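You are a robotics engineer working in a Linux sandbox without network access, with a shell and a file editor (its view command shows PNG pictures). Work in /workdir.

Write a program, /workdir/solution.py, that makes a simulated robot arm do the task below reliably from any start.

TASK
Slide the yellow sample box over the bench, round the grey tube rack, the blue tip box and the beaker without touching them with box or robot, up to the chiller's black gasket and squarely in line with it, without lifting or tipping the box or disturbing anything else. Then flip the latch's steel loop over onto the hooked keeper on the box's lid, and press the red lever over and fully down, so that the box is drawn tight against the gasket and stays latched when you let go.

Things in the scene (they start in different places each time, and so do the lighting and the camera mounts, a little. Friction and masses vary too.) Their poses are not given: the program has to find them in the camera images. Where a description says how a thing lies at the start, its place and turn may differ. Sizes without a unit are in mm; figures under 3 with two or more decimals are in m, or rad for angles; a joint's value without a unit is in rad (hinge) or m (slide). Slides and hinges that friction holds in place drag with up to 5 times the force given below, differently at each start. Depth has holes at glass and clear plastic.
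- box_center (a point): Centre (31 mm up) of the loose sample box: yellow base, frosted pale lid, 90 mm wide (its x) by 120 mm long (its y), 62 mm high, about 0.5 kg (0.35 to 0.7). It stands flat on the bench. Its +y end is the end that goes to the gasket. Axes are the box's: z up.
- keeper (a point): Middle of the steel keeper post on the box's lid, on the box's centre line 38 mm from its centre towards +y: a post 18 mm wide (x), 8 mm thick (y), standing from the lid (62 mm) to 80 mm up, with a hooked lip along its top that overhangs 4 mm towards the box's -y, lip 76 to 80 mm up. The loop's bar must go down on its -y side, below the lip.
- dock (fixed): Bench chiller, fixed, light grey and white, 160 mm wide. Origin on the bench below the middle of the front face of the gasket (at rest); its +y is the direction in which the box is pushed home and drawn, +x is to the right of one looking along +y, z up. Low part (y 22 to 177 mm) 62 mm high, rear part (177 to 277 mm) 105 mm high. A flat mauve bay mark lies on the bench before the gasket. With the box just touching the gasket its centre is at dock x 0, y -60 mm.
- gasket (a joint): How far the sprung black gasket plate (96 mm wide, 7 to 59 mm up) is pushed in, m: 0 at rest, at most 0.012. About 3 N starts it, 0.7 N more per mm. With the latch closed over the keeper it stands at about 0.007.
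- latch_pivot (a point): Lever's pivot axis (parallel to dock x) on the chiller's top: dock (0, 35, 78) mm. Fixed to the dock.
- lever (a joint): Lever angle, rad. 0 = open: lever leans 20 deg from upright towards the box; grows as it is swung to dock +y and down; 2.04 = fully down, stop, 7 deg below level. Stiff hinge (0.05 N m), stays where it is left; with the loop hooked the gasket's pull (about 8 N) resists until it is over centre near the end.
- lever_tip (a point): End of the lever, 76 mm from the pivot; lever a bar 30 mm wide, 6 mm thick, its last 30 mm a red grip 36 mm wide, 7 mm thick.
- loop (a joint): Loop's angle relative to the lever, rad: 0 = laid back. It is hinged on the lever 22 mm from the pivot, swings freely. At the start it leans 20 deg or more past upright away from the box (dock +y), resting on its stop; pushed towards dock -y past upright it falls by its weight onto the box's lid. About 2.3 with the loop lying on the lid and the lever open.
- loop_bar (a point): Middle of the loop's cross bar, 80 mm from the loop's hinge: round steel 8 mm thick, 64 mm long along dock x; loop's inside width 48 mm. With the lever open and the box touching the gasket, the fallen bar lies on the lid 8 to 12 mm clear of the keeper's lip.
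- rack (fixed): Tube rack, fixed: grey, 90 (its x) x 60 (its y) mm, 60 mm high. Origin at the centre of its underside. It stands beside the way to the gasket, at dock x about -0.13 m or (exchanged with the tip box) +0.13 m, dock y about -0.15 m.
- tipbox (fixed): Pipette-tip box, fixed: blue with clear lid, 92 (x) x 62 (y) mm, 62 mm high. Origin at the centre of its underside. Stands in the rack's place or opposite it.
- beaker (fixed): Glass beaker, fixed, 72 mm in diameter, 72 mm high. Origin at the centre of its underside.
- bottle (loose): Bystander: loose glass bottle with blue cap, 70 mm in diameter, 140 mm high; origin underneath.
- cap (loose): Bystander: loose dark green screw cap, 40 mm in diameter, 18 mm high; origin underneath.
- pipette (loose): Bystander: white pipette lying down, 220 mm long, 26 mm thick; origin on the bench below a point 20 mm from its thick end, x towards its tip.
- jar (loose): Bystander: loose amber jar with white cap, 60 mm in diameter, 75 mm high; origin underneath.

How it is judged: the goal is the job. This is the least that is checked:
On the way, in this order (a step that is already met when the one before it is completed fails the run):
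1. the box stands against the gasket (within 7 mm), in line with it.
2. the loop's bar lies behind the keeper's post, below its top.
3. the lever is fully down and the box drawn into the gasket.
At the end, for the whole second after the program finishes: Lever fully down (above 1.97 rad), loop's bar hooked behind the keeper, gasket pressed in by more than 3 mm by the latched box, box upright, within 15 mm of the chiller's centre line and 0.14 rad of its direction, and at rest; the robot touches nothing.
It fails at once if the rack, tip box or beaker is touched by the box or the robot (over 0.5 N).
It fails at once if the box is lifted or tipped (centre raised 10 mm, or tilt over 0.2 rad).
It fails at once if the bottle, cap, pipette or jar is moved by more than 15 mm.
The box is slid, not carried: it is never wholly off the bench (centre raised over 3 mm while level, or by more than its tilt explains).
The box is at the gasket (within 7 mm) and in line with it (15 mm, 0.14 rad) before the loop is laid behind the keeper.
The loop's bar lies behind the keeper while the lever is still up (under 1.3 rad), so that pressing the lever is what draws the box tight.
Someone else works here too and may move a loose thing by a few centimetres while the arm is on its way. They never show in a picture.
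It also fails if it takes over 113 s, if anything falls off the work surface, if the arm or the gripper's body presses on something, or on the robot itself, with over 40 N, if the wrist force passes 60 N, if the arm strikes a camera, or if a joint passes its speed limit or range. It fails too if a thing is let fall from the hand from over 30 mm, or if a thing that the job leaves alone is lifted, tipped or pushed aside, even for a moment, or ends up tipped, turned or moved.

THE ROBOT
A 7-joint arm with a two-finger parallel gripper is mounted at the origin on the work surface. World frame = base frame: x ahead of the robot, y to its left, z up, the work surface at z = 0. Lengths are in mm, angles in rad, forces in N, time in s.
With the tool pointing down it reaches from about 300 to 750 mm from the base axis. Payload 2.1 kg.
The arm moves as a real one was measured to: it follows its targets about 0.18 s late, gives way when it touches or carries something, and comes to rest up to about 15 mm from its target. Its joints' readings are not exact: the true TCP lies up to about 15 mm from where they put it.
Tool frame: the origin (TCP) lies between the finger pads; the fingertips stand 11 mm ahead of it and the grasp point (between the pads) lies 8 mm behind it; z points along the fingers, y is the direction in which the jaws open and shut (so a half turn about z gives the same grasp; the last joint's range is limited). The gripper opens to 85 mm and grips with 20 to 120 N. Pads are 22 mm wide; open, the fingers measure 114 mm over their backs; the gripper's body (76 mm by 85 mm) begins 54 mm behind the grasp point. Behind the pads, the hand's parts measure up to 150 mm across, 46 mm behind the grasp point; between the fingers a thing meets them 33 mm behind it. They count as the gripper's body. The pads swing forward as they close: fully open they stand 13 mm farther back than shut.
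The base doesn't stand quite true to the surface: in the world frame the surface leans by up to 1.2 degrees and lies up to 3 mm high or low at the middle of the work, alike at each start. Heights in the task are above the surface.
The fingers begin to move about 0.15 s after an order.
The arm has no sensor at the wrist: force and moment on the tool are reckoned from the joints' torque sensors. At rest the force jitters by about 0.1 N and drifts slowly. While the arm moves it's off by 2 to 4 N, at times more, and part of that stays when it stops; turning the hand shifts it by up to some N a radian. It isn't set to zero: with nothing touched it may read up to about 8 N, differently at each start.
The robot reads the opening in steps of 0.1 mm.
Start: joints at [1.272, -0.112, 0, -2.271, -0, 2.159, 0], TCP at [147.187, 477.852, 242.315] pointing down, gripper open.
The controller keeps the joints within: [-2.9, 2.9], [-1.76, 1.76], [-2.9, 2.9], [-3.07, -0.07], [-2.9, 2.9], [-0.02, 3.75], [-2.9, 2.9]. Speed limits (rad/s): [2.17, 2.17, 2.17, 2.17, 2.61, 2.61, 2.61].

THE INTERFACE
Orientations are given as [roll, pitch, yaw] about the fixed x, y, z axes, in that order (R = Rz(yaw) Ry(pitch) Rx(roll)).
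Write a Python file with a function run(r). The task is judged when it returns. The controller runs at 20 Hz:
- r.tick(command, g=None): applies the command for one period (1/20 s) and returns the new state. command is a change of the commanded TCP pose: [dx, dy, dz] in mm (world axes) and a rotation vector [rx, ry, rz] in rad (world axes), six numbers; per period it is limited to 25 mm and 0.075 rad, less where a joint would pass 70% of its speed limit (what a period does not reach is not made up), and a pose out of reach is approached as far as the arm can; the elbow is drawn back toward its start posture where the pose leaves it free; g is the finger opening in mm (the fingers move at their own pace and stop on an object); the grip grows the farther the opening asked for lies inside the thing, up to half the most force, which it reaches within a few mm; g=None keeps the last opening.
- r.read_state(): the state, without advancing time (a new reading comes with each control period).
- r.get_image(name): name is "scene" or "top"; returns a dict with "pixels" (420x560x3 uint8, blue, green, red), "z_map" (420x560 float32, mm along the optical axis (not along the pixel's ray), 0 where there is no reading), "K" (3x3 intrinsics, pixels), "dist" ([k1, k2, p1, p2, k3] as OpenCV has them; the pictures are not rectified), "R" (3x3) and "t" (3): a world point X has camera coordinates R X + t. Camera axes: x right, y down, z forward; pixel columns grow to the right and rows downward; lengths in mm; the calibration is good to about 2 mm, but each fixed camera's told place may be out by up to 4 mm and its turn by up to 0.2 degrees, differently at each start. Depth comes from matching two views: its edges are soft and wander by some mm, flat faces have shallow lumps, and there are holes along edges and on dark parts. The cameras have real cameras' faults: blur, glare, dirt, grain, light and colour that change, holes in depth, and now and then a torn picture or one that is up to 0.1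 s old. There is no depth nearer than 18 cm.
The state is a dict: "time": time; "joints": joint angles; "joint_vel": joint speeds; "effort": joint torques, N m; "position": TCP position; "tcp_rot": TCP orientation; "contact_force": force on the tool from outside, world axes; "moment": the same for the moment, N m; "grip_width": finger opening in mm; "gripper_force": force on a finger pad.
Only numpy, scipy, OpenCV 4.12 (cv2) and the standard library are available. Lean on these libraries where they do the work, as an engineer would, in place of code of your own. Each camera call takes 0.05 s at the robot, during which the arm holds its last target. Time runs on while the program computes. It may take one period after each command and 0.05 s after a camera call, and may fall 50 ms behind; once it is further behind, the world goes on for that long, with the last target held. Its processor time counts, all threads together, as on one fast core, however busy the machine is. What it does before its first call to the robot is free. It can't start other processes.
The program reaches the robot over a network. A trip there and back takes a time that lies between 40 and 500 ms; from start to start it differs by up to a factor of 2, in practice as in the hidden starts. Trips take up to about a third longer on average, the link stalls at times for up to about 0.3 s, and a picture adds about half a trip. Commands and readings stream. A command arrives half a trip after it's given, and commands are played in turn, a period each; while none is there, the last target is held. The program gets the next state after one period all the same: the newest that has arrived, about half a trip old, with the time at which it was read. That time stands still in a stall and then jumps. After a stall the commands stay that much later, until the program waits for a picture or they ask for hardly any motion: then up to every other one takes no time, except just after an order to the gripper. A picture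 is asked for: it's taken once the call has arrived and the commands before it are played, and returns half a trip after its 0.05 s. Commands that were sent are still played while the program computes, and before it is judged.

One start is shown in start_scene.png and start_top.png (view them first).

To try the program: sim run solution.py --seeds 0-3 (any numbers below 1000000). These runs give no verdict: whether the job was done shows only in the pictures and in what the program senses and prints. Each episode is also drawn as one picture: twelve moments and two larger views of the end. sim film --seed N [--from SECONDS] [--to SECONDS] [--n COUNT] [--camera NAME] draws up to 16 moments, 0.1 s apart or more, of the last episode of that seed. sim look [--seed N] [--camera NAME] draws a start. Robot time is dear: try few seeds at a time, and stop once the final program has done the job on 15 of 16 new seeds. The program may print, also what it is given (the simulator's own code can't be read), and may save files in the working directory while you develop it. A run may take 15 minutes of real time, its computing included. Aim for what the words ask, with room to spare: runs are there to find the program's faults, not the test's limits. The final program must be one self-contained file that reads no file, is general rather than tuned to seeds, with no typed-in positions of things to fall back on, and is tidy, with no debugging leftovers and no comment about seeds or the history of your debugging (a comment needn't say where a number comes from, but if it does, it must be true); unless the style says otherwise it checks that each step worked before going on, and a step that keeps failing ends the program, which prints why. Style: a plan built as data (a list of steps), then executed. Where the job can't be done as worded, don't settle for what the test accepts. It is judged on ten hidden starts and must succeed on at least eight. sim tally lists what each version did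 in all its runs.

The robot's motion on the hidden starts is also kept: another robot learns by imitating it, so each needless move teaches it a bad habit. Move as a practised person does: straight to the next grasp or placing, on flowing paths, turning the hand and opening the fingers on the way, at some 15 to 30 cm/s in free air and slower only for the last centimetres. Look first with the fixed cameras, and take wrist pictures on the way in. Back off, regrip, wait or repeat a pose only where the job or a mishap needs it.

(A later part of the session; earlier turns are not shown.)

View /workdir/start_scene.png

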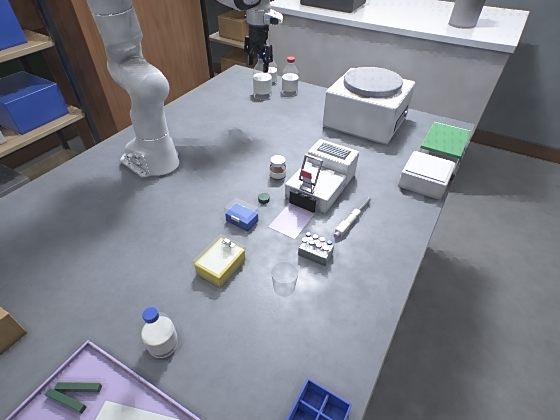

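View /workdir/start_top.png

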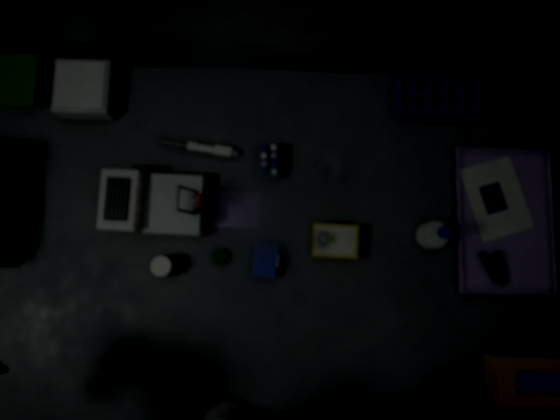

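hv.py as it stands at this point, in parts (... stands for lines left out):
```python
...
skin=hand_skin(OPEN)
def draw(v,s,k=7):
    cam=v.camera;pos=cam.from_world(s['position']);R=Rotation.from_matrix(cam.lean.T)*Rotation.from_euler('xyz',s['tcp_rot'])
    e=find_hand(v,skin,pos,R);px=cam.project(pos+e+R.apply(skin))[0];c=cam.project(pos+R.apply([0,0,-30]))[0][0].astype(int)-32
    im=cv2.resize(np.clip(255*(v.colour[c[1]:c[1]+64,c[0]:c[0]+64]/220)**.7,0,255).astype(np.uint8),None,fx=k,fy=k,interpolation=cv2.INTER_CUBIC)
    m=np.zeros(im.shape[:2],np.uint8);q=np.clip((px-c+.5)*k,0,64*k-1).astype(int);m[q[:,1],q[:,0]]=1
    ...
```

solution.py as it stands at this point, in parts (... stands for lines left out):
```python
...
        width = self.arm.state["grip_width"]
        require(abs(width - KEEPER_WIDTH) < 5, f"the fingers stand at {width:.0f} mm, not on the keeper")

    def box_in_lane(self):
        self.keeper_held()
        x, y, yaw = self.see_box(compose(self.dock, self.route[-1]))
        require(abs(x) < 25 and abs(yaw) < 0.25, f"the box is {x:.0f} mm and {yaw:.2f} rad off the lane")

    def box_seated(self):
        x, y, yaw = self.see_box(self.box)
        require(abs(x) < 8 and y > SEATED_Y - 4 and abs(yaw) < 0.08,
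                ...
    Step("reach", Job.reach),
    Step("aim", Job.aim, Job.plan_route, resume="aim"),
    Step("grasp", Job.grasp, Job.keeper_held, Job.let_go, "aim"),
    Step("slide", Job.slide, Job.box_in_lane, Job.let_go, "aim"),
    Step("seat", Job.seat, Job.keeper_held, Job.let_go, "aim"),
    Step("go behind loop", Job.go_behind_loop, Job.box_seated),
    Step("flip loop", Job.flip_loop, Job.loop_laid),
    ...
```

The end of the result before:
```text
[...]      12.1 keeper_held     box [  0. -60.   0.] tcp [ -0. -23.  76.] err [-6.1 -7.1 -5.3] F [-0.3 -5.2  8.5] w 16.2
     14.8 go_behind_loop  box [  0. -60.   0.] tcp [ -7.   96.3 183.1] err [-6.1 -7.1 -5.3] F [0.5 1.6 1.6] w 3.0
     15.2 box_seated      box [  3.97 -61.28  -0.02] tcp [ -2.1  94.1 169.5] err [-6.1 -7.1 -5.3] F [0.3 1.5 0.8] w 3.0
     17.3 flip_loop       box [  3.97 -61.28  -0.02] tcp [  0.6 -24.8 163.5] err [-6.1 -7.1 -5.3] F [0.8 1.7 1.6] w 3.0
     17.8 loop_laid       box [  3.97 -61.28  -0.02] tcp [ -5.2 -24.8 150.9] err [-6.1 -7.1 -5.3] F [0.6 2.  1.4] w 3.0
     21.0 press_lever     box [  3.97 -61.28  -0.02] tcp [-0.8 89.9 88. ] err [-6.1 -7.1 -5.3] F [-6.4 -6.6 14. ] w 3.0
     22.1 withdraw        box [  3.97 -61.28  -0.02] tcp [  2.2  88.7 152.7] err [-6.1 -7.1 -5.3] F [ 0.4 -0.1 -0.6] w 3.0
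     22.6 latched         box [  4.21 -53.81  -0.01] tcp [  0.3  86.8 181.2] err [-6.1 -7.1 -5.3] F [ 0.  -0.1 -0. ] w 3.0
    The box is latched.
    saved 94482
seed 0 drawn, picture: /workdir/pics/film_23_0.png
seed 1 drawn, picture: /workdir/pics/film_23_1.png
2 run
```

View /workdir/pics/film_23_0.png

```bash
cd /workdir; cat > lg.py <<'E'
from solution import *
import pickle,sys
np.set_printoptions(precision=1,suppress=True,linewidth=220,formatter={'float':lambda x:'%6.1f'%x})
D=pickle.load(open(sys.argv[1],'rb'));cam=Camera(D['pics'][1]['image']);k=D['dock']
def L(p,e):
    t=cam.from_world(p)+e;return np.r_[to_local(k,t[:2]),t[2]]
for i,l in enumerate(D['log']):
    if i%int(sys.argv[2])==0 and (len(sys.argv)<4 or l['tag'] in sys.argv[3:]):
        rv=(Rotation.from_euler('xyz',l['tcp_rot'])*DOWN.inv()).as_rotvec()
        print('%5.2f %-7s'%(l['time'],l['tag'][:7]),L(l['goal'][:3],l['err']),L(l['position'],l['err']),l['trim'][:3],l['contact_force']-l['f0'],(rv-l['goal'][3:])*100,'%.0f'%l['grip_width'])
E
python3 lg.py data/run_94482.pkl 3
cat > pv.py <<'E'
from solution import *
import pickle,sys
rows=[]
for f in sys.argv[1:]:
    D=pickle.load(open(f,'rb'));cam=Camera(D['pics'][1]['image']);k=D['dock'];c=cam.project([*to_bench(k,np.array([0,-10])),90])[0][0].astype(int)-45
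    a=[];b=[]
    for tag in('box_in_lane','box_seated','loop_laid','latched'):
        P=[p for p in D['pics'] if p['tag']==tag]
        if not P: a.append(np.zeros((450,450,3),np.uint8));b.append(a[-1]);continue
        v=View(P[-1]['image'],cam);w=np.s_[c[1]:c[1]+90,c[0]:c[0]+90]
        a.append(cv2.resize(P[-1]['image']['pixels'][w],None,fx=5,fy=5,interpolation=cv2.INTER_CUBIC))
        h=cv2.applyColorMap(np.clip((v.height+10)*1.4,0,255).astype(np.uint8),cv2.COLORMAP_TURBO);h[v.hole]=0;b.append(cv2.resize(h[w],None,fx=5,fy=5,interpolation=0))
    rows+=[np.hstack(a),np.hstack(b)]
cv2.imwrite('z.png',np.vstack(rows))
E
python3 pv.py data/run_115757.pkl data/run_94482.pkl; sed -i 's/    e=find_hand(v,skin,pos,R);/    try:e=find_hand(v,skin,pos,R)\n    except Failed as w:print(w);e=np.zeros(3)\n    /' hv.py; python3 hv.py data/run_115757.pkl data/run_94482.pkl
```

View /workdir/z.png

View /workdir/z2.png

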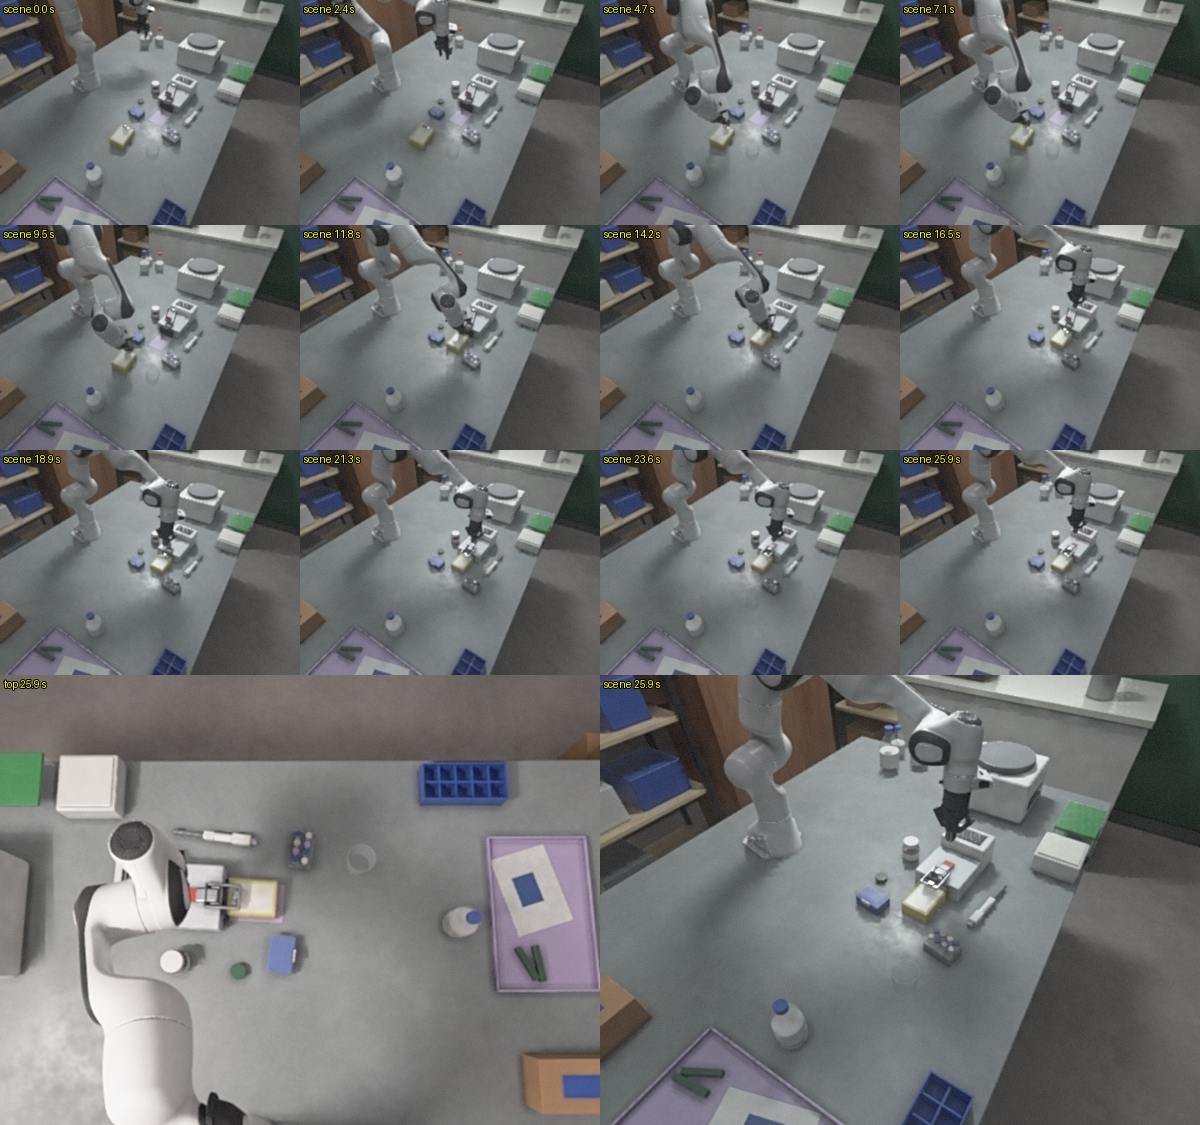

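```text
 0.78 reach   [-392.4  299.6  230.0] [-392.6  299.8  230.0] [   0.0    0.0    0.0] [  -0.1    0.1    0.0] [  -0.0   -0.0   -0.0] 85
 0.94 reach   [-386.1  292.0  231.1] [-392.6  299.8  230.0] [  -0.0    0.0   -0.0] [  -0.1    0.3    0.0] [  -0.6   -0.0   -0.5] 85
 1.11 reach   [-365.8  267.4  234.4] [-392.6  299.8  230.0] [  -0.0    0.0   -0.0] [  -0.2    0.2    0.1] [  -2.5   -0.1   -2.0] 85
 1.23 reach   [-340.1  234.7  237.7] [-391.5  299.1  229.8] [  -0.0   -0.0   -0.0] [  -1.5    1.4    0.9] [  -5.1   -0.1   -4.3] 71
 1.39 reach   [-315.2  201.0  239.7] [-375.5  285.8  228.5] [  -0.1   -0.0    0.1] [  -1.7    2.2    0.6] [  -7.7    0.2   -5.6] 50
 1.56 reach   [-291.5  166.3  240.3] [-337.2  248.9  231.7] [  -0.4   -0.1    0.2] [   1.0    1.9    0.2] [  -8.1    0.8   -6.1] 50
 1.68 reach   [-269.0  130.9  239.4] [-310.8  216.0  235.9] [  -0.7   -0.4    0.4] [   0.8    0.4   -0.6] [  -8.3    1.3   -7.0] 50
 1.86 reach   [-247.8   94.8  237.0] [-284.9  174.0  239.2] [  -1.0   -0.6    0.5] [  -0.6    1.2    0.4] [  -7.5    1.5   -6.9] 50
 2.01 reach   [-228.0   58.0  233.1] [-264.6  138.3  238.5] [  -1.1   -0.9    0.5] [   0.5    1.5   -0.5] [  -7.4    1.6   -6.7] 50
 2.15 reach   [-209.5   20.6  227.8] [-245.1  102.9  236.1] [  -1.3   -1.2    0.5] [   0.4    1.8   -0.8] [  -7.4    1.7   -6.8] 50
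 2.29 reach   [-192.5  -17.1  221.1] [-226.7   66.5  232.6] [  -1.4   -1.3    0.6] [   0.8    2.2   -0.6] [  -7.3    1.8   -6.8] 50
 2.46 reach   [-177.0  -55.3  212.9] [-207.0   23.0  227.1] [  -1.5   -1.5    0.6] [  -0.4   -0.1   -1.2] [  -7.0    1.7   -6.3] 50
 2.60 reach   [-162.9  -93.6  203.4] [-192.8  -13.3  221.5] [  -1.5   -1.7    0.6] [   0.5    1.5   -1.3] [  -7.4    1.3   -5.9] 50
 2.75 reach   [-150.2 -132.2  192.6] [-181.1  -51.4  216.2] [  -1.4   -1.8    0.6] [   2.0    1.1   -0.6] [  -6.9    0.9   -5.3] 50
 2.90 reach   [-139.0 -170.8  180.5] [-172.9  -87.8  208.0] [  -1.2   -1.9    0.4] [  -0.4    1.7   -1.0] [  -5.1    0.8   -5.0] 50
 3.04 reach   [-129.2 -209.4  167.3] [-165.4 -121.4  197.9] [  -1.0   -1.7    0.4] [   0.6    1.7   -0.6] [  -3.5    0.8   -4.9] 50
 3.19 reach   [-120.7 -247.9  153.0] [-154.0 -157.1  186.6] [  -0.6   -1.6    0.4] [   0.3    0.5   -0.7] [  -2.0   -0.1   -5.1] 50
 3.36 reach   [-113.5 -286.3  137.7] [-141.9 -197.7  172.5] [  -0.2   -1.5    0.3] [   0.8    1.7   -0.5] [  -0.6   -1.5   -5.4] 50
 3.51 reach   [-108.1 -319.8  123.6] [-133.3 -235.4  161.0] [   0.1   -1.4    0.3] [   0.5    2.8   -0.7] [   0.0   -2.2   -5.4] 50
 3.65 reach   [-106.0 -334.4  117.3] [-124.8 -274.3  150.3] [   0.4   -1.2    0.2] [  -0.4    1.1    0.0] [  -0.1   -2.8   -4.4] 50
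 3.80 reach   [-105.8 -335.6  116.8] [-117.5 -313.4  135.3] [   0.7   -1.2   -0.2] [   1.4    1.4   -1.0] [  -0.1   -2.2   -2.4] 50
 3.95 reach   [-105.8 -335.6  116.8] [-115.3 -340.1  118.2] [   1.6   -0.7   -0.8] [   0.8   -0.9   -1.3] [  -0.6   -0.3   -1.3] 50
 4.51 grasp   [-106.3 -338.1  118.4] [-108.2 -335.1  109.9] [   2.5   -0.9    0.5] [  -0.3   -0.2   -0.8] [   1.4    1.1    1.6] 50
 4.67 grasp   [-106.2 -336.2  115.2] [-108.1 -335.7  110.9] [   3.0   -1.5    2.4] [  -0.5    0.6   -0.1] [   1.5    0.8    1.5] 50
 4.82 grasp   [-105.9 -332.2  108.4] [-107.7 -335.0  110.8] [   3.4   -2.0    4.0] [   0.4    1.2    0.5] [   1.5    0.8    1.7] 50
 4.97 grasp   [-105.6 -328.5  101.6] [-106.6 -334.9  110.0] [   3.7   -2.3    5.0] [   0.2   -0.3    0.5] [   1.3    0.7    1.6] 50
 5.12 grasp   [-105.4 -325.7   95.9] [-103.7 -333.6  107.4] [   3.7   -2.0    5.1] [   0.5    1.2    1.6] [   1.1    0.3    1.4] 50
 5.28 grasp   [-105.3 -323.2   90.6] [-100.6 -329.8  102.7] [   3.0   -1.9    5.3] [   0.9    1.1    0.7] [   0.7   -0.0    1.3] 50
 5.41 grasp   [-105.2 -321.1   86.0] [ -99.5 -326.7   97.9] [   1.9   -1.9    5.4] [   0.3   -0.0    1.8] [   0.5   -0.1    1.1] 50
 5.58 grasp   [-105.1 -319.4   82.3] [ -99.5 -323.8   92.1] [   0.7   -2.1    5.4] [   0.4    0.3    1.3] [   0.3   -0.2    0.7] 50
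 5.72 grasp   [-105.1 -317.8   78.9] [-100.2 -321.6   87.5] [  -0.4   -2.2    5.4] [   0.0    0.2    0.6] [   0.2   -0.3    0.4] 50
 5.88 grasp   [-105.0 -316.2   75.5] [-101.2 -319.8   83.1] [  -1.4   -2.4    5.4] [   0.1    0.6    0.6] [   0.1   -0.2    0.2] 50
 5.98 grasp   [-104.9 -314.6   72.1] [-101.8 -318.8   80.6] [  -2.2   -2.5    5.5] [  -1.4    0.6    0.9] [   0.1   -0.2    0.0] 50
 6.17 grasp   [-104.8 -313.0   68.7] [-101.8 -318.4   79.4] [  -2.9   -2.4    5.4] [  -0.9   -0.3    4.8] [   0.2   -0.6   -0.2] 50
 6.33 grasp   [-101.8 -318.4   79.4] [-101.8 -318.3   79.2] [  -6.7    2.7   -5.4] [  -1.8   -0.3    6.2] [   0.1   -0.4   -0.1] 50
 6.44 grasp   [-101.8 -318.4   79.4] [-101.9 -318.2   79.1] [  -6.7    2.7   -5.1] [  -1.9   -0.9    7.8] [   0.0   -0.8   -0.2] 50
 6.59 grasp   [-101.8 -318.4   79.4] [-101.5 -318.1   79.3] [  -6.7    2.7   -4.6] [   3.5   -0.7   10.8] [  -0.0   -1.1   -0.3] 48
 6.78 grasp   [-101.8 -318.4   79.4] [-100.0 -316.8   81.9] [  -6.9    2.5   -3.9] [   0.5   -1.0    8.6] [   0.1   -1.4   -0.3] 21
 6.91 slide   [ -99.7 -316.0   82.3] [-100.3 -316.4   82.2] [  -8.6    0.2   -6.6] [   1.5    0.1    7.3] [  -0.0    0.1   -0.0] 16
 7.07 slide   [ -94.2 -310.3   82.3] [-100.3 -316.4   82.2] [  -8.6    0.2   -6.3] [   2.4   -0.1    6.8] [  -0.0    0.1   -0.2] 16
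 7.21 slide   [ -82.1 -297.8   82.3] [-100.4 -316.3   82.2] [  -8.6    0.2   -5.9] [   1.8   -0.7    6.8] [  -0.1    0.1   -0.7] 16
 7.36 slide   [ -68.7 -283.7   82.3] [-100.2 -314.9   82.2] [  -8.5    0.1   -5.5] [  -0.7   -3.1    7.6] [  -0.2    0.3   -1.2] 16
 7.53 slide   [ -55.4 -269.4   82.3] [ -94.7 -303.3   82.3] [  -8.2    0.1   -5.0] [  -1.5   -2.6    4.1] [  -0.1    0.5   -1.5] 16
 7.67 slide   [ -42.5 -254.8   82.3] [ -84.9 -284.2   82.4] [  -7.6   -0.4   -5.2] [  -0.3   -0.3    2.2] [  -0.0    0.7   -1.4] 16
 7.81 slide   [ -30.3 -239.6   82.3] [ -74.4 -268.7   82.6] [  -6.6   -1.3   -5.8] [  -0.4   -0.4    2.0] [  -0.0    0.8   -1.3] 16
 7.93 slide   [ -19.4 -223.5   82.3] [ -63.9 -256.4   82.7] [  -5.3   -2.1   -6.5] [  -0.2   -1.2    2.2] [  -0.0    0.9   -1.2] 16
 8.12 slide   [ -10.3 -206.3   82.3] [ -48.4 -239.9   82.8] [  -4.1   -2.9   -7.1] [  -1.1   -0.8    2.9] [  -0.0    1.0   -1.0] 16
 8.27 slide   [  -3.8 -188.0   82.3] [ -36.0 -225.9   82.8] [  -3.0   -3.8   -7.7] [  -1.8   -1.4    2.7] [  -0.0    0.9   -0.8] 16
 8.40 slide   [   0.4 -169.0   82.3] [ -25.7 -212.3   82.8] [  -1.9   -4.6   -8.2] [  -0.3   -0.2    2.9] [  -0.1    0.8   -0.6] 16
 8.54 slide   [   2.7 -149.7   82.3] [ -16.4 -196.8   82.9] [  -0.9   -4.9   -8.5] [   0.0   -1.6    3.9] [  -0.1    0.6   -0.4] 16
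 8.72 slide   [   3.9 -130.2   82.3] [  -8.3 -176.5   82.9] [  -0.0   -4.9   -8.8] [  -0.1   -0.8    3.9] [  -0.1    0.5   -0.2] 16
 8.87 slide   [   4.5 -110.7   82.3] [  -4.0 -158.3   82.9] [   0.7   -4.8   -9.0] [  -0.4   -1.1    5.0] [  -0.2    0.4   -0.1] 16
 9.00 slide   [   4.7  -91.2   82.3] [  -1.1 -141.7   82.9] [   1.2   -4.7   -9.1] [   0.5   -1.4    4.5] [  -0.2    0.3   -0.0] 16
 9.18 slide   [   4.8  -72.4   82.3] [   2.0 -119.3   83.0] [   1.6   -4.7   -9.2] [   0.9   -1.3    4.5] [  -0.2    0.3    0.1] 16
 9.32 slide   [   4.8  -60.5   82.3] [   4.0  -99.9   83.0] [   1.8   -4.6   -9.3] [   0.3   -0.6    5.3] [  -0.3    0.3    0.2] 16
 9.47 slide   [   4.8  -58.1   82.3] [   5.3  -81.7   83.1] [   1.8   -4.5   -9.4] [   1.8   -1.6    4.1] [  -0.3    0.3    0.3] 16
 9.61 slide   [   4.8  -58.1   82.3] [   5.9  -65.7   83.1] [   1.7   -4.7   -9.6] [   0.5   -0.2    5.7] [  -0.3    0.2    0.4] 16
10.16 box_in_ [   4.8  -58.1   82.3] [   5.9  -58.8   83.1] [   1.5   -4.7   -9.5] [  -0.5    0.7    5.9] [  -0.3    0.3    0.5] 16
10.31 seat    [   4.9  -57.4   82.3] [   5.9  -58.8   83.1] [   1.2   -4.6   -9.4] [  -0.6    0.9    5.8] [  -0.3    0.3    0.5] 16
10.46 seat    [   5.1  -53.9   82.4] [   5.9  -58.8   83.1] [   1.0   -4.5   -9.2] [  -0.5    0.9    5.8] [  -0.3    0.2    0.5] 16
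10.62 seat    [   5.6  -48.1   82.6] [   5.9  -58.8   83.1] [   0.7   -4.3   -9.0] [  -0.3    0.8    5.9] [  -0.2    0.2    0.5] 16
10.76 seat    [   6.0  -42.1   82.9] [   6.0  -58.5   83.1] [   0.5   -4.1   -8.8] [  -0.5   -1.6    5.3] [  -0.1    0.2    0.3] 16
10.89 seat    [   6.4  -36.5   83.0] [   6.4  -56.5   83.2] [   0.2   -3.6   -8.7] [   1.5   -1.3    4.8] [   0.0    0.1   -0.0] 16
11.07 seat    [   6.6  -31.9   83.1] [   6.9  -50.0   83.2] [  -0.1   -2.8   -8.8] [   1.4   -1.0    3.8] [   0.3   -0.0   -0.4] 16
11.21 seat    [   6.6  -28.1   83.1] [   7.0  -44.0   83.2] [  -0.5   -1.9   -9.1] [   0.5   -2.3    4.0] [   0.3   -0.1   -0.5] 16
11.37 seat    [   6.6  -24.3   83.1] [   6.9  -37.7   83.2] [  -0.7   -1.1   -9.4] [   1.9   -1.0    4.3] [   0.3   -0.1   -0.5] 16
11.50 seat    [   6.6  -20.6   83.1] [   6.8  -33.6   83.2] [  -0.8   -0.5   -9.6] [   1.5   -1.7    4.6] [   0.4   -0.1   -0.5] 16
11.66 seat    [   6.6  -16.8   83.1] [   6.7  -29.3   83.2] [  -0.9    0.1   -9.8] [   0.9   -2.0    4.1] [   0.4   -0.1   -0.4] 16
11.82 seat    [   6.6  -13.1   83.1] [   6.5  -24.8   83.2] [  -1.0    0.5  -10.0] [   0.2   -2.1    4.1] [   0.4   -0.1   -0.4] 16
11.96 seat    [   6.6  -10.4   83.1] [   6.3  -20.6   83.2] [  -1.0    0.9  -10.3] [   1.4   -1.6    4.9] [   0.3   -0.1   -0.3] 16
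12.11 seat    [   6.6  -10.4   83.1] [   6.3  -19.2   83.1] [  -1.0    1.3  -10.2] [  -0.4   -5.6    9.7] [  -0.1   -0.1   -0.3] 16
12.27 go_behi [  -0.0  -23.0   76.0] [  -0.0  -22.9   76.0] [  -0.4    2.6   -2.4] [  -0.6   -6.2   10.1] [  -0.2    0.0   -0.0] 16
12.42 go_behi [  -0.0  -23.2   76.4] [   0.0  -22.9   76.0] [  -0.0   -0.0   -0.0] [  -0.5   -6.0   10.3] [  -0.3   -0.0   -0.0] 16
12.57 go_behi [  -0.0  -25.5   81.4] [   0.1  -23.0   76.1] [  -0.0   -0.1   -0.0] [   0.3   -3.0    6.8] [  -0.3   -0.3   -0.1] 16
12.71 go_behi [  -0.0  -30.6   92.3] [   0.3  -23.5   76.2] [  -0.0   -0.0   -0.0] [  -1.1   -1.4    4.5] [  -0.3   -0.9   -0.4] 16
12.87 go_behi [  -0.0  -35.8  105.2] [  -0.3  -24.0   76.1] [  -0.0    0.0    0.1] [   0.1    1.2    0.6] [   0.1   -1.2   -0.7] 38
13.02 go_behi [   0.0  -36.9  123.5] [  -0.7  -26.1   79.6] [   0.0    0.0    0.5] [   0.1    0.2   -0.0] [   3.1   -0.8   -1.1] 40
13.15 go_behi [  -0.0  -32.9  148.6] [   0.1  -30.1   90.4] [   0.1   -0.2    1.3] [   0.1    0.6    0.1] [   9.5   -0.1   -1.0] 40
13.32 go_behi [  -0.0  -27.7  175.0] [   1.3  -36.1  109.2] [   0.1   -0.4    1.9] [   0.9    1.0   -0.4] [  14.6    0.4    0.4] 39
13.43 go_behi [  -0.0  -18.5  196.9] [   2.0  -37.0  127.1] [  -0.0   -0.5    2.0] [   1.2    0.9   -0.3] [  17.0    0.9    0.9] 23
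13.57 go_behi [   0.0    1.9  206.4] [   2.4  -29.9  155.0] [  -0.2   -0.5    2.1] [  -0.2    0.0   -0.7] [  16.3    1.0    1.3] 3
13.76 go_behi [   0.0   28.4  209.0] [   0.4  -16.5  191.3] [  -0.3   -0.8    2.2] [   1.3    1.5    0.1] [  13.7    0.6    1.7] 3
13.91 go_behi [   0.0   55.3  211.1] [  -1.3   -1.5  208.9] [  -0.3   -0.8    2.4] [   0.5   -0.5    1.3] [  13.3    0.3    1.5] 3
14.04 go_behi [   0.0   79.6  211.6] [  -4.6   20.6  212.5] [  -0.1   -0.7    2.2] [   1.3    0.3    1.6] [  13.2    0.2    1.4] 3
14.21 go_behi [   0.0   92.0  204.8] [  -9.3   52.9  212.3] [   0.3   -0.7    2.0] [   1.3    1.6    0.5] [   9.5    0.3    1.5] 3
14.36 go_behi [   0.0   94.7  192.1] [ -11.0   80.0  213.0] [   1.1   -0.4    1.9] [  -0.4    2.2    0.3] [   4.7    0.3    1.6] 3
14.52 go_behi [   0.0   96.2  179.9] [ -10.4  100.6  209.4] [   2.5   -0.6    1.5] [   0.2    3.5    2.3] [   1.8    0.1    1.6] 3
14.65 go_behi [   0.0   96.9  173.7] [ -10.5  102.2  198.0] [   4.2   -1.8    1.1] [  -0.3    2.3    1.9] [   0.9    1.3    1.4] 3
14.80 go_behi [   0.0   97.0  173.0] [  -7.0   96.3  183.1] [   5.7   -2.4    1.1] [   0.8    1.6    1.7] [   0.4    2.1    0.3] 3
15.38 flip_lo [   0.0   96.5  173.0] [  -1.3   94.2  170.4] [   6.3   -2.0    1.6] [   0.5    1.3    0.5] [  -0.2    1.8   -0.2] 3
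15.53 flip_lo [   0.0   91.0  173.3] [  -1.1   94.1  170.5] [   6.5   -1.4    2.2] [   0.5    1.4    0.4] [  -0.2    1.7   -0.2] 3
15.68 flip_lo [   0.0   79.0  174.0] [  -0.9   93.8  170.5] [   6.7   -0.9    2.7] [   0.0    1.3    0.5] [  -0.3    1.7   -0.3] 3
15.82 flip_lo [   0.0   65.6  174.8] [   0.1   91.9  170.4] [   6.9   -0.8    3.3] [  -0.7    3.0   -0.1] [  -0.4    1.5   -0.5] 3
15.94 flip_lo [   0.0   52.1  175.6] [   3.2   86.3  170.5] [   6.7   -0.8    3.8] [   0.0    1.9    1.3] [  -0.7    1.2   -1.4] 3
16.12 flip_lo [   0.0   38.6  176.2] [   8.9   72.6  171.5] [   6.0   -0.7    4.2] [   1.1    2.5    0.4] [  -1.2    0.4   -2.6] 3
16.27 flip_lo [   0.0   25.1  176.6] [  11.1   58.8  173.0] [   4.6   -0.8    4.6] [  -0.4    3.7    0.6] [  -1.6   -0.1   -2.6] 3
16.41 flip_lo [   0.0   11.6  177.0] [  11.6   45.0  174.6] [   2.9   -1.0    4.9] [   0.8    1.9    1.9] [  -1.9   -0.5   -2.5] 3
16.54 flip_lo [   0.0   -1.9  177.4] [  11.2   32.1  175.7] [   1.3   -1.4    5.0] [   0.3    3.1    1.9] [  -2.1   -0.7   -2.1] 3
16.70 flip_lo [   0.0  -14.1  176.4] [  10.0   16.9  176.4] [  -0.2   -1.5    5.1] [  -0.2    1.6    1.4] [  -2.4   -0.8   -1.6] 3
16.86 flip_lo [  -0.0  -20.8  168.7] [   8.2    2.2  177.0] [  -1.6   -1.6    5.2] [   1.1    3.8    0.9] [  -2.3   -0.8   -1.1] 3
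17.01 flip_lo [   0.0  -22.9  156.8] [   6.4  -11.4  177.5] [  -2.7   -1.6    5.2] [   0.6    1.8    1.5] [  -2.1   -0.6   -0.8] 3
17.17 flip_lo [  -0.0  -23.9  150.0] [   4.5  -22.1  174.2] [  -3.7   -1.5    5.0] [   0.7    2.6    3.3] [  -1.6   -0.6   -0.6] 3
17.32 flip_lo [   0.0  -24.0  149.0] [   0.6  -24.8  163.5] [  -4.4   -1.0    4.8] [   0.8    2.4    0.5] [  -1.1   -0.7   -0.3] 3
17.87 press_l [   0.0  -23.5  149.0] [  -5.2  -24.7  150.9] [  -3.7   -0.6    5.0] [   0.1    0.9    0.3] [  -0.5   -0.2    0.0] 3
18.02 press_l [   0.0  -18.0  149.3] [  -5.2  -24.7  150.9] [  -2.6   -0.3    5.0] [  -0.4    0.7    0.3] [  -0.4   -0.2    0.0] 3
18.17 press_l [   0.0   -6.0  149.8] [  -5.3  -24.6  150.9] [  -1.5   -0.0    4.6] [  -0.1    0.0    0.6] [  -0.4   -0.2    0.0] 3
18.31 press_l [   0.0    7.5  150.4] [  -5.5  -23.5  150.9] [  -0.4    0.2    4.2] [   0.2   -1.9    0.3] [  -0.3   -0.2    0.1] 3
18.46 press_l [   0.0   21.0  150.9] [  -7.0  -16.2  151.1] [   0.6    0.5    3.9] [  -0.6   -2.2   -0.8] [   0.0   -0.2    1.1] 3
18.62 press_l [  -0.0   34.4  150.3] [  -7.8   -1.5  153.2] [   1.6    0.8    3.6] [  -0.5   -3.5    2.0] [   0.5   -0.6    2.8] 3
18.77 press_l [   0.0   47.4  147.4] [  -7.2   10.8  155.4] [   2.7    1.1    3.1] [  -1.3   -3.1   -0.2] [   0.8   -1.2    3.1] 3
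18.91 press_l [   0.0   59.5  141.7] [  -6.4   22.1  155.3] [   3.7    1.6    2.4] [  -1.1   -4.6    1.3] [   1.1   -1.5    3.1] 3
19.07 press_l [   0.0   70.2  133.7] [  -6.0   36.9  153.0] [   4.5    2.0    1.8] [  -2.4   -3.8    1.8] [   1.3   -1.4    2.8] 3
19.22 press_l [   0.0   78.9  123.6] [  -5.9   50.6  147.8] [   5.4    2.3    1.4] [  -1.5   -3.2    2.0] [   1.3   -1.0    2.4] 3
19.38 press_l [   0.0   85.4  111.9] [  -5.8   62.8  139.9] [   6.2    2.6    1.2] [  -1.2   -2.9    2.4] [   1.2   -0.4    1.9] 3
19.52 press_l [   0.0   89.4  100.1] [  -5.7   71.7  131.1] [   7.0    2.8    1.1] [  -1.1   -2.6    2.8] [   1.0    0.4    1.4] 3
19.67 press_l [   0.0   90.8   92.1] [  -5.4   79.2  120.0] [   7.8    3.2    1.0] [  -2.2   -1.8    2.6] [   0.7    1.2    1.0] 3
19.81 press_l [   0.0   90.9   87.9] [  -5.2   84.3  107.2] [   8.6    3.6    1.1] [  -2.0   -2.8    2.0] [   0.6    1.7    0.7] 3
19.96 press_l [   0.0   90.9   84.1] [  -4.1   87.2   94.6] [   9.4    4.2    1.2] [  -1.5   -1.3    1.9] [   0.6    1.9    0.5] 3
20.12 press_l [  -0.0   90.9   80.4] [  -2.3   88.6   88.6] [  10.0    4.9    1.2] [  -5.4   -3.7    7.8] [   0.7    1.8    0.2] 3
20.27 press_l [   0.0   90.9   76.6] [  -0.9   89.7   88.5] [  10.4    5.4    1.2] [  -3.6   -4.1    5.9] [   0.8    1.4    0.0] 3
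20.38 press_l [   0.0   90.9   72.9] [  -0.9   89.7   88.6] [  10.5    5.7    0.5] [  -3.5   -3.0    4.8] [   0.8    1.4   -0.2] 3
20.55 press_l [  -0.0   90.9   69.1] [  -0.9   89.8   88.4] [  10.7    6.0   -1.0] [  -3.4   -4.0    6.9] [   0.7    1.3   -0.4] 3
20.73 press_l [   0.0   90.9   65.4] [  -0.8   89.8   88.3] [  10.9    6.3   -3.3] [  -5.0   -5.7   10.6] [   0.5    1.2   -0.6] 3
20.87 press_l [   0.0   90.9   63.1] [  -0.8   89.9   88.1] [  11.0    6.6   -6.1] [  -6.0   -6.5   12.9] [   0.3    1.1   -0.7] 3
21.01 withdra [  -0.8   89.9   88.0] [  -0.8   89.9   87.9] [   8.9    6.3  -25.3] [  -6.9   -6.7   16.1] [  -0.1   -0.0    0.0] 3
21.18 withdra [  -0.8   89.9   88.0] [  -0.8   89.9   87.8] [   0.0    0.0    0.0] [  -7.4   -8.0   18.6] [  -0.4   -0.2    0.0] 3
21.31 withdra [  -0.7   89.7   90.9] [  -0.8   90.0   87.7] [   0.0   -0.0    0.0] [  -7.9   -7.9   19.4] [  -0.5   -0.2    0.1] 3
21.47 withdra [  -0.6   88.9  106.9] [  -0.9   89.9   88.3] [   0.0   -0.1    0.1] [  -4.2   -3.9    7.5] [  -0.5   -0.0   -0.0] 3
21.62 withdra [  -0.4   87.5  132.9] [  -1.0   89.9   88.7] [   0.0   -0.1    0.0] [  -2.1   -2.2    2.9] [  -0.5    0.3   -0.2] 3
21.77 withdra [  -0.2   86.1  159.2] [  -0.2   90.2   91.7] [   0.1   -0.1    0.1] [   1.3   -0.5   -1.4] [  -0.3    0.3   -0.4] 3
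21.93 withdra [  -0.0   85.2  176.8] [   1.1   90.1  112.4] [   0.0   -0.2    0.3] [  -1.4   -0.6   -2.4] [  -0.3    0.3   -0.7] 3
22.07 withdra [  -0.0   85.0  180.9] [   2.1   89.0  145.3] [  -0.1   -0.3    0.6] [   0.8   -0.1   -0.6] [  -0.2   -0.1   -1.0] 3
the hand's outline does not fit the picture
[0. 0. 0.] [0. 0. 0.]
the hand's outline does not fit the picture
[0. 0. 0.] [0. 0. 0.]
the hand's outline does not fit the picture
[0. 0. 0.] [0. 0. 0.]
the hand's outline does not fit the picture
[0. 0. 0.] [0. 0. 0.]
the hand's outline does not fit the picture
[0. 0. 0.] [0. 0. 0.]
[-1.1  1.1  5.8] [ 3.6 -1.  -4.8]
[-0.3 -2.7  1.9] [-1.6 -0.5 -2.8]
```

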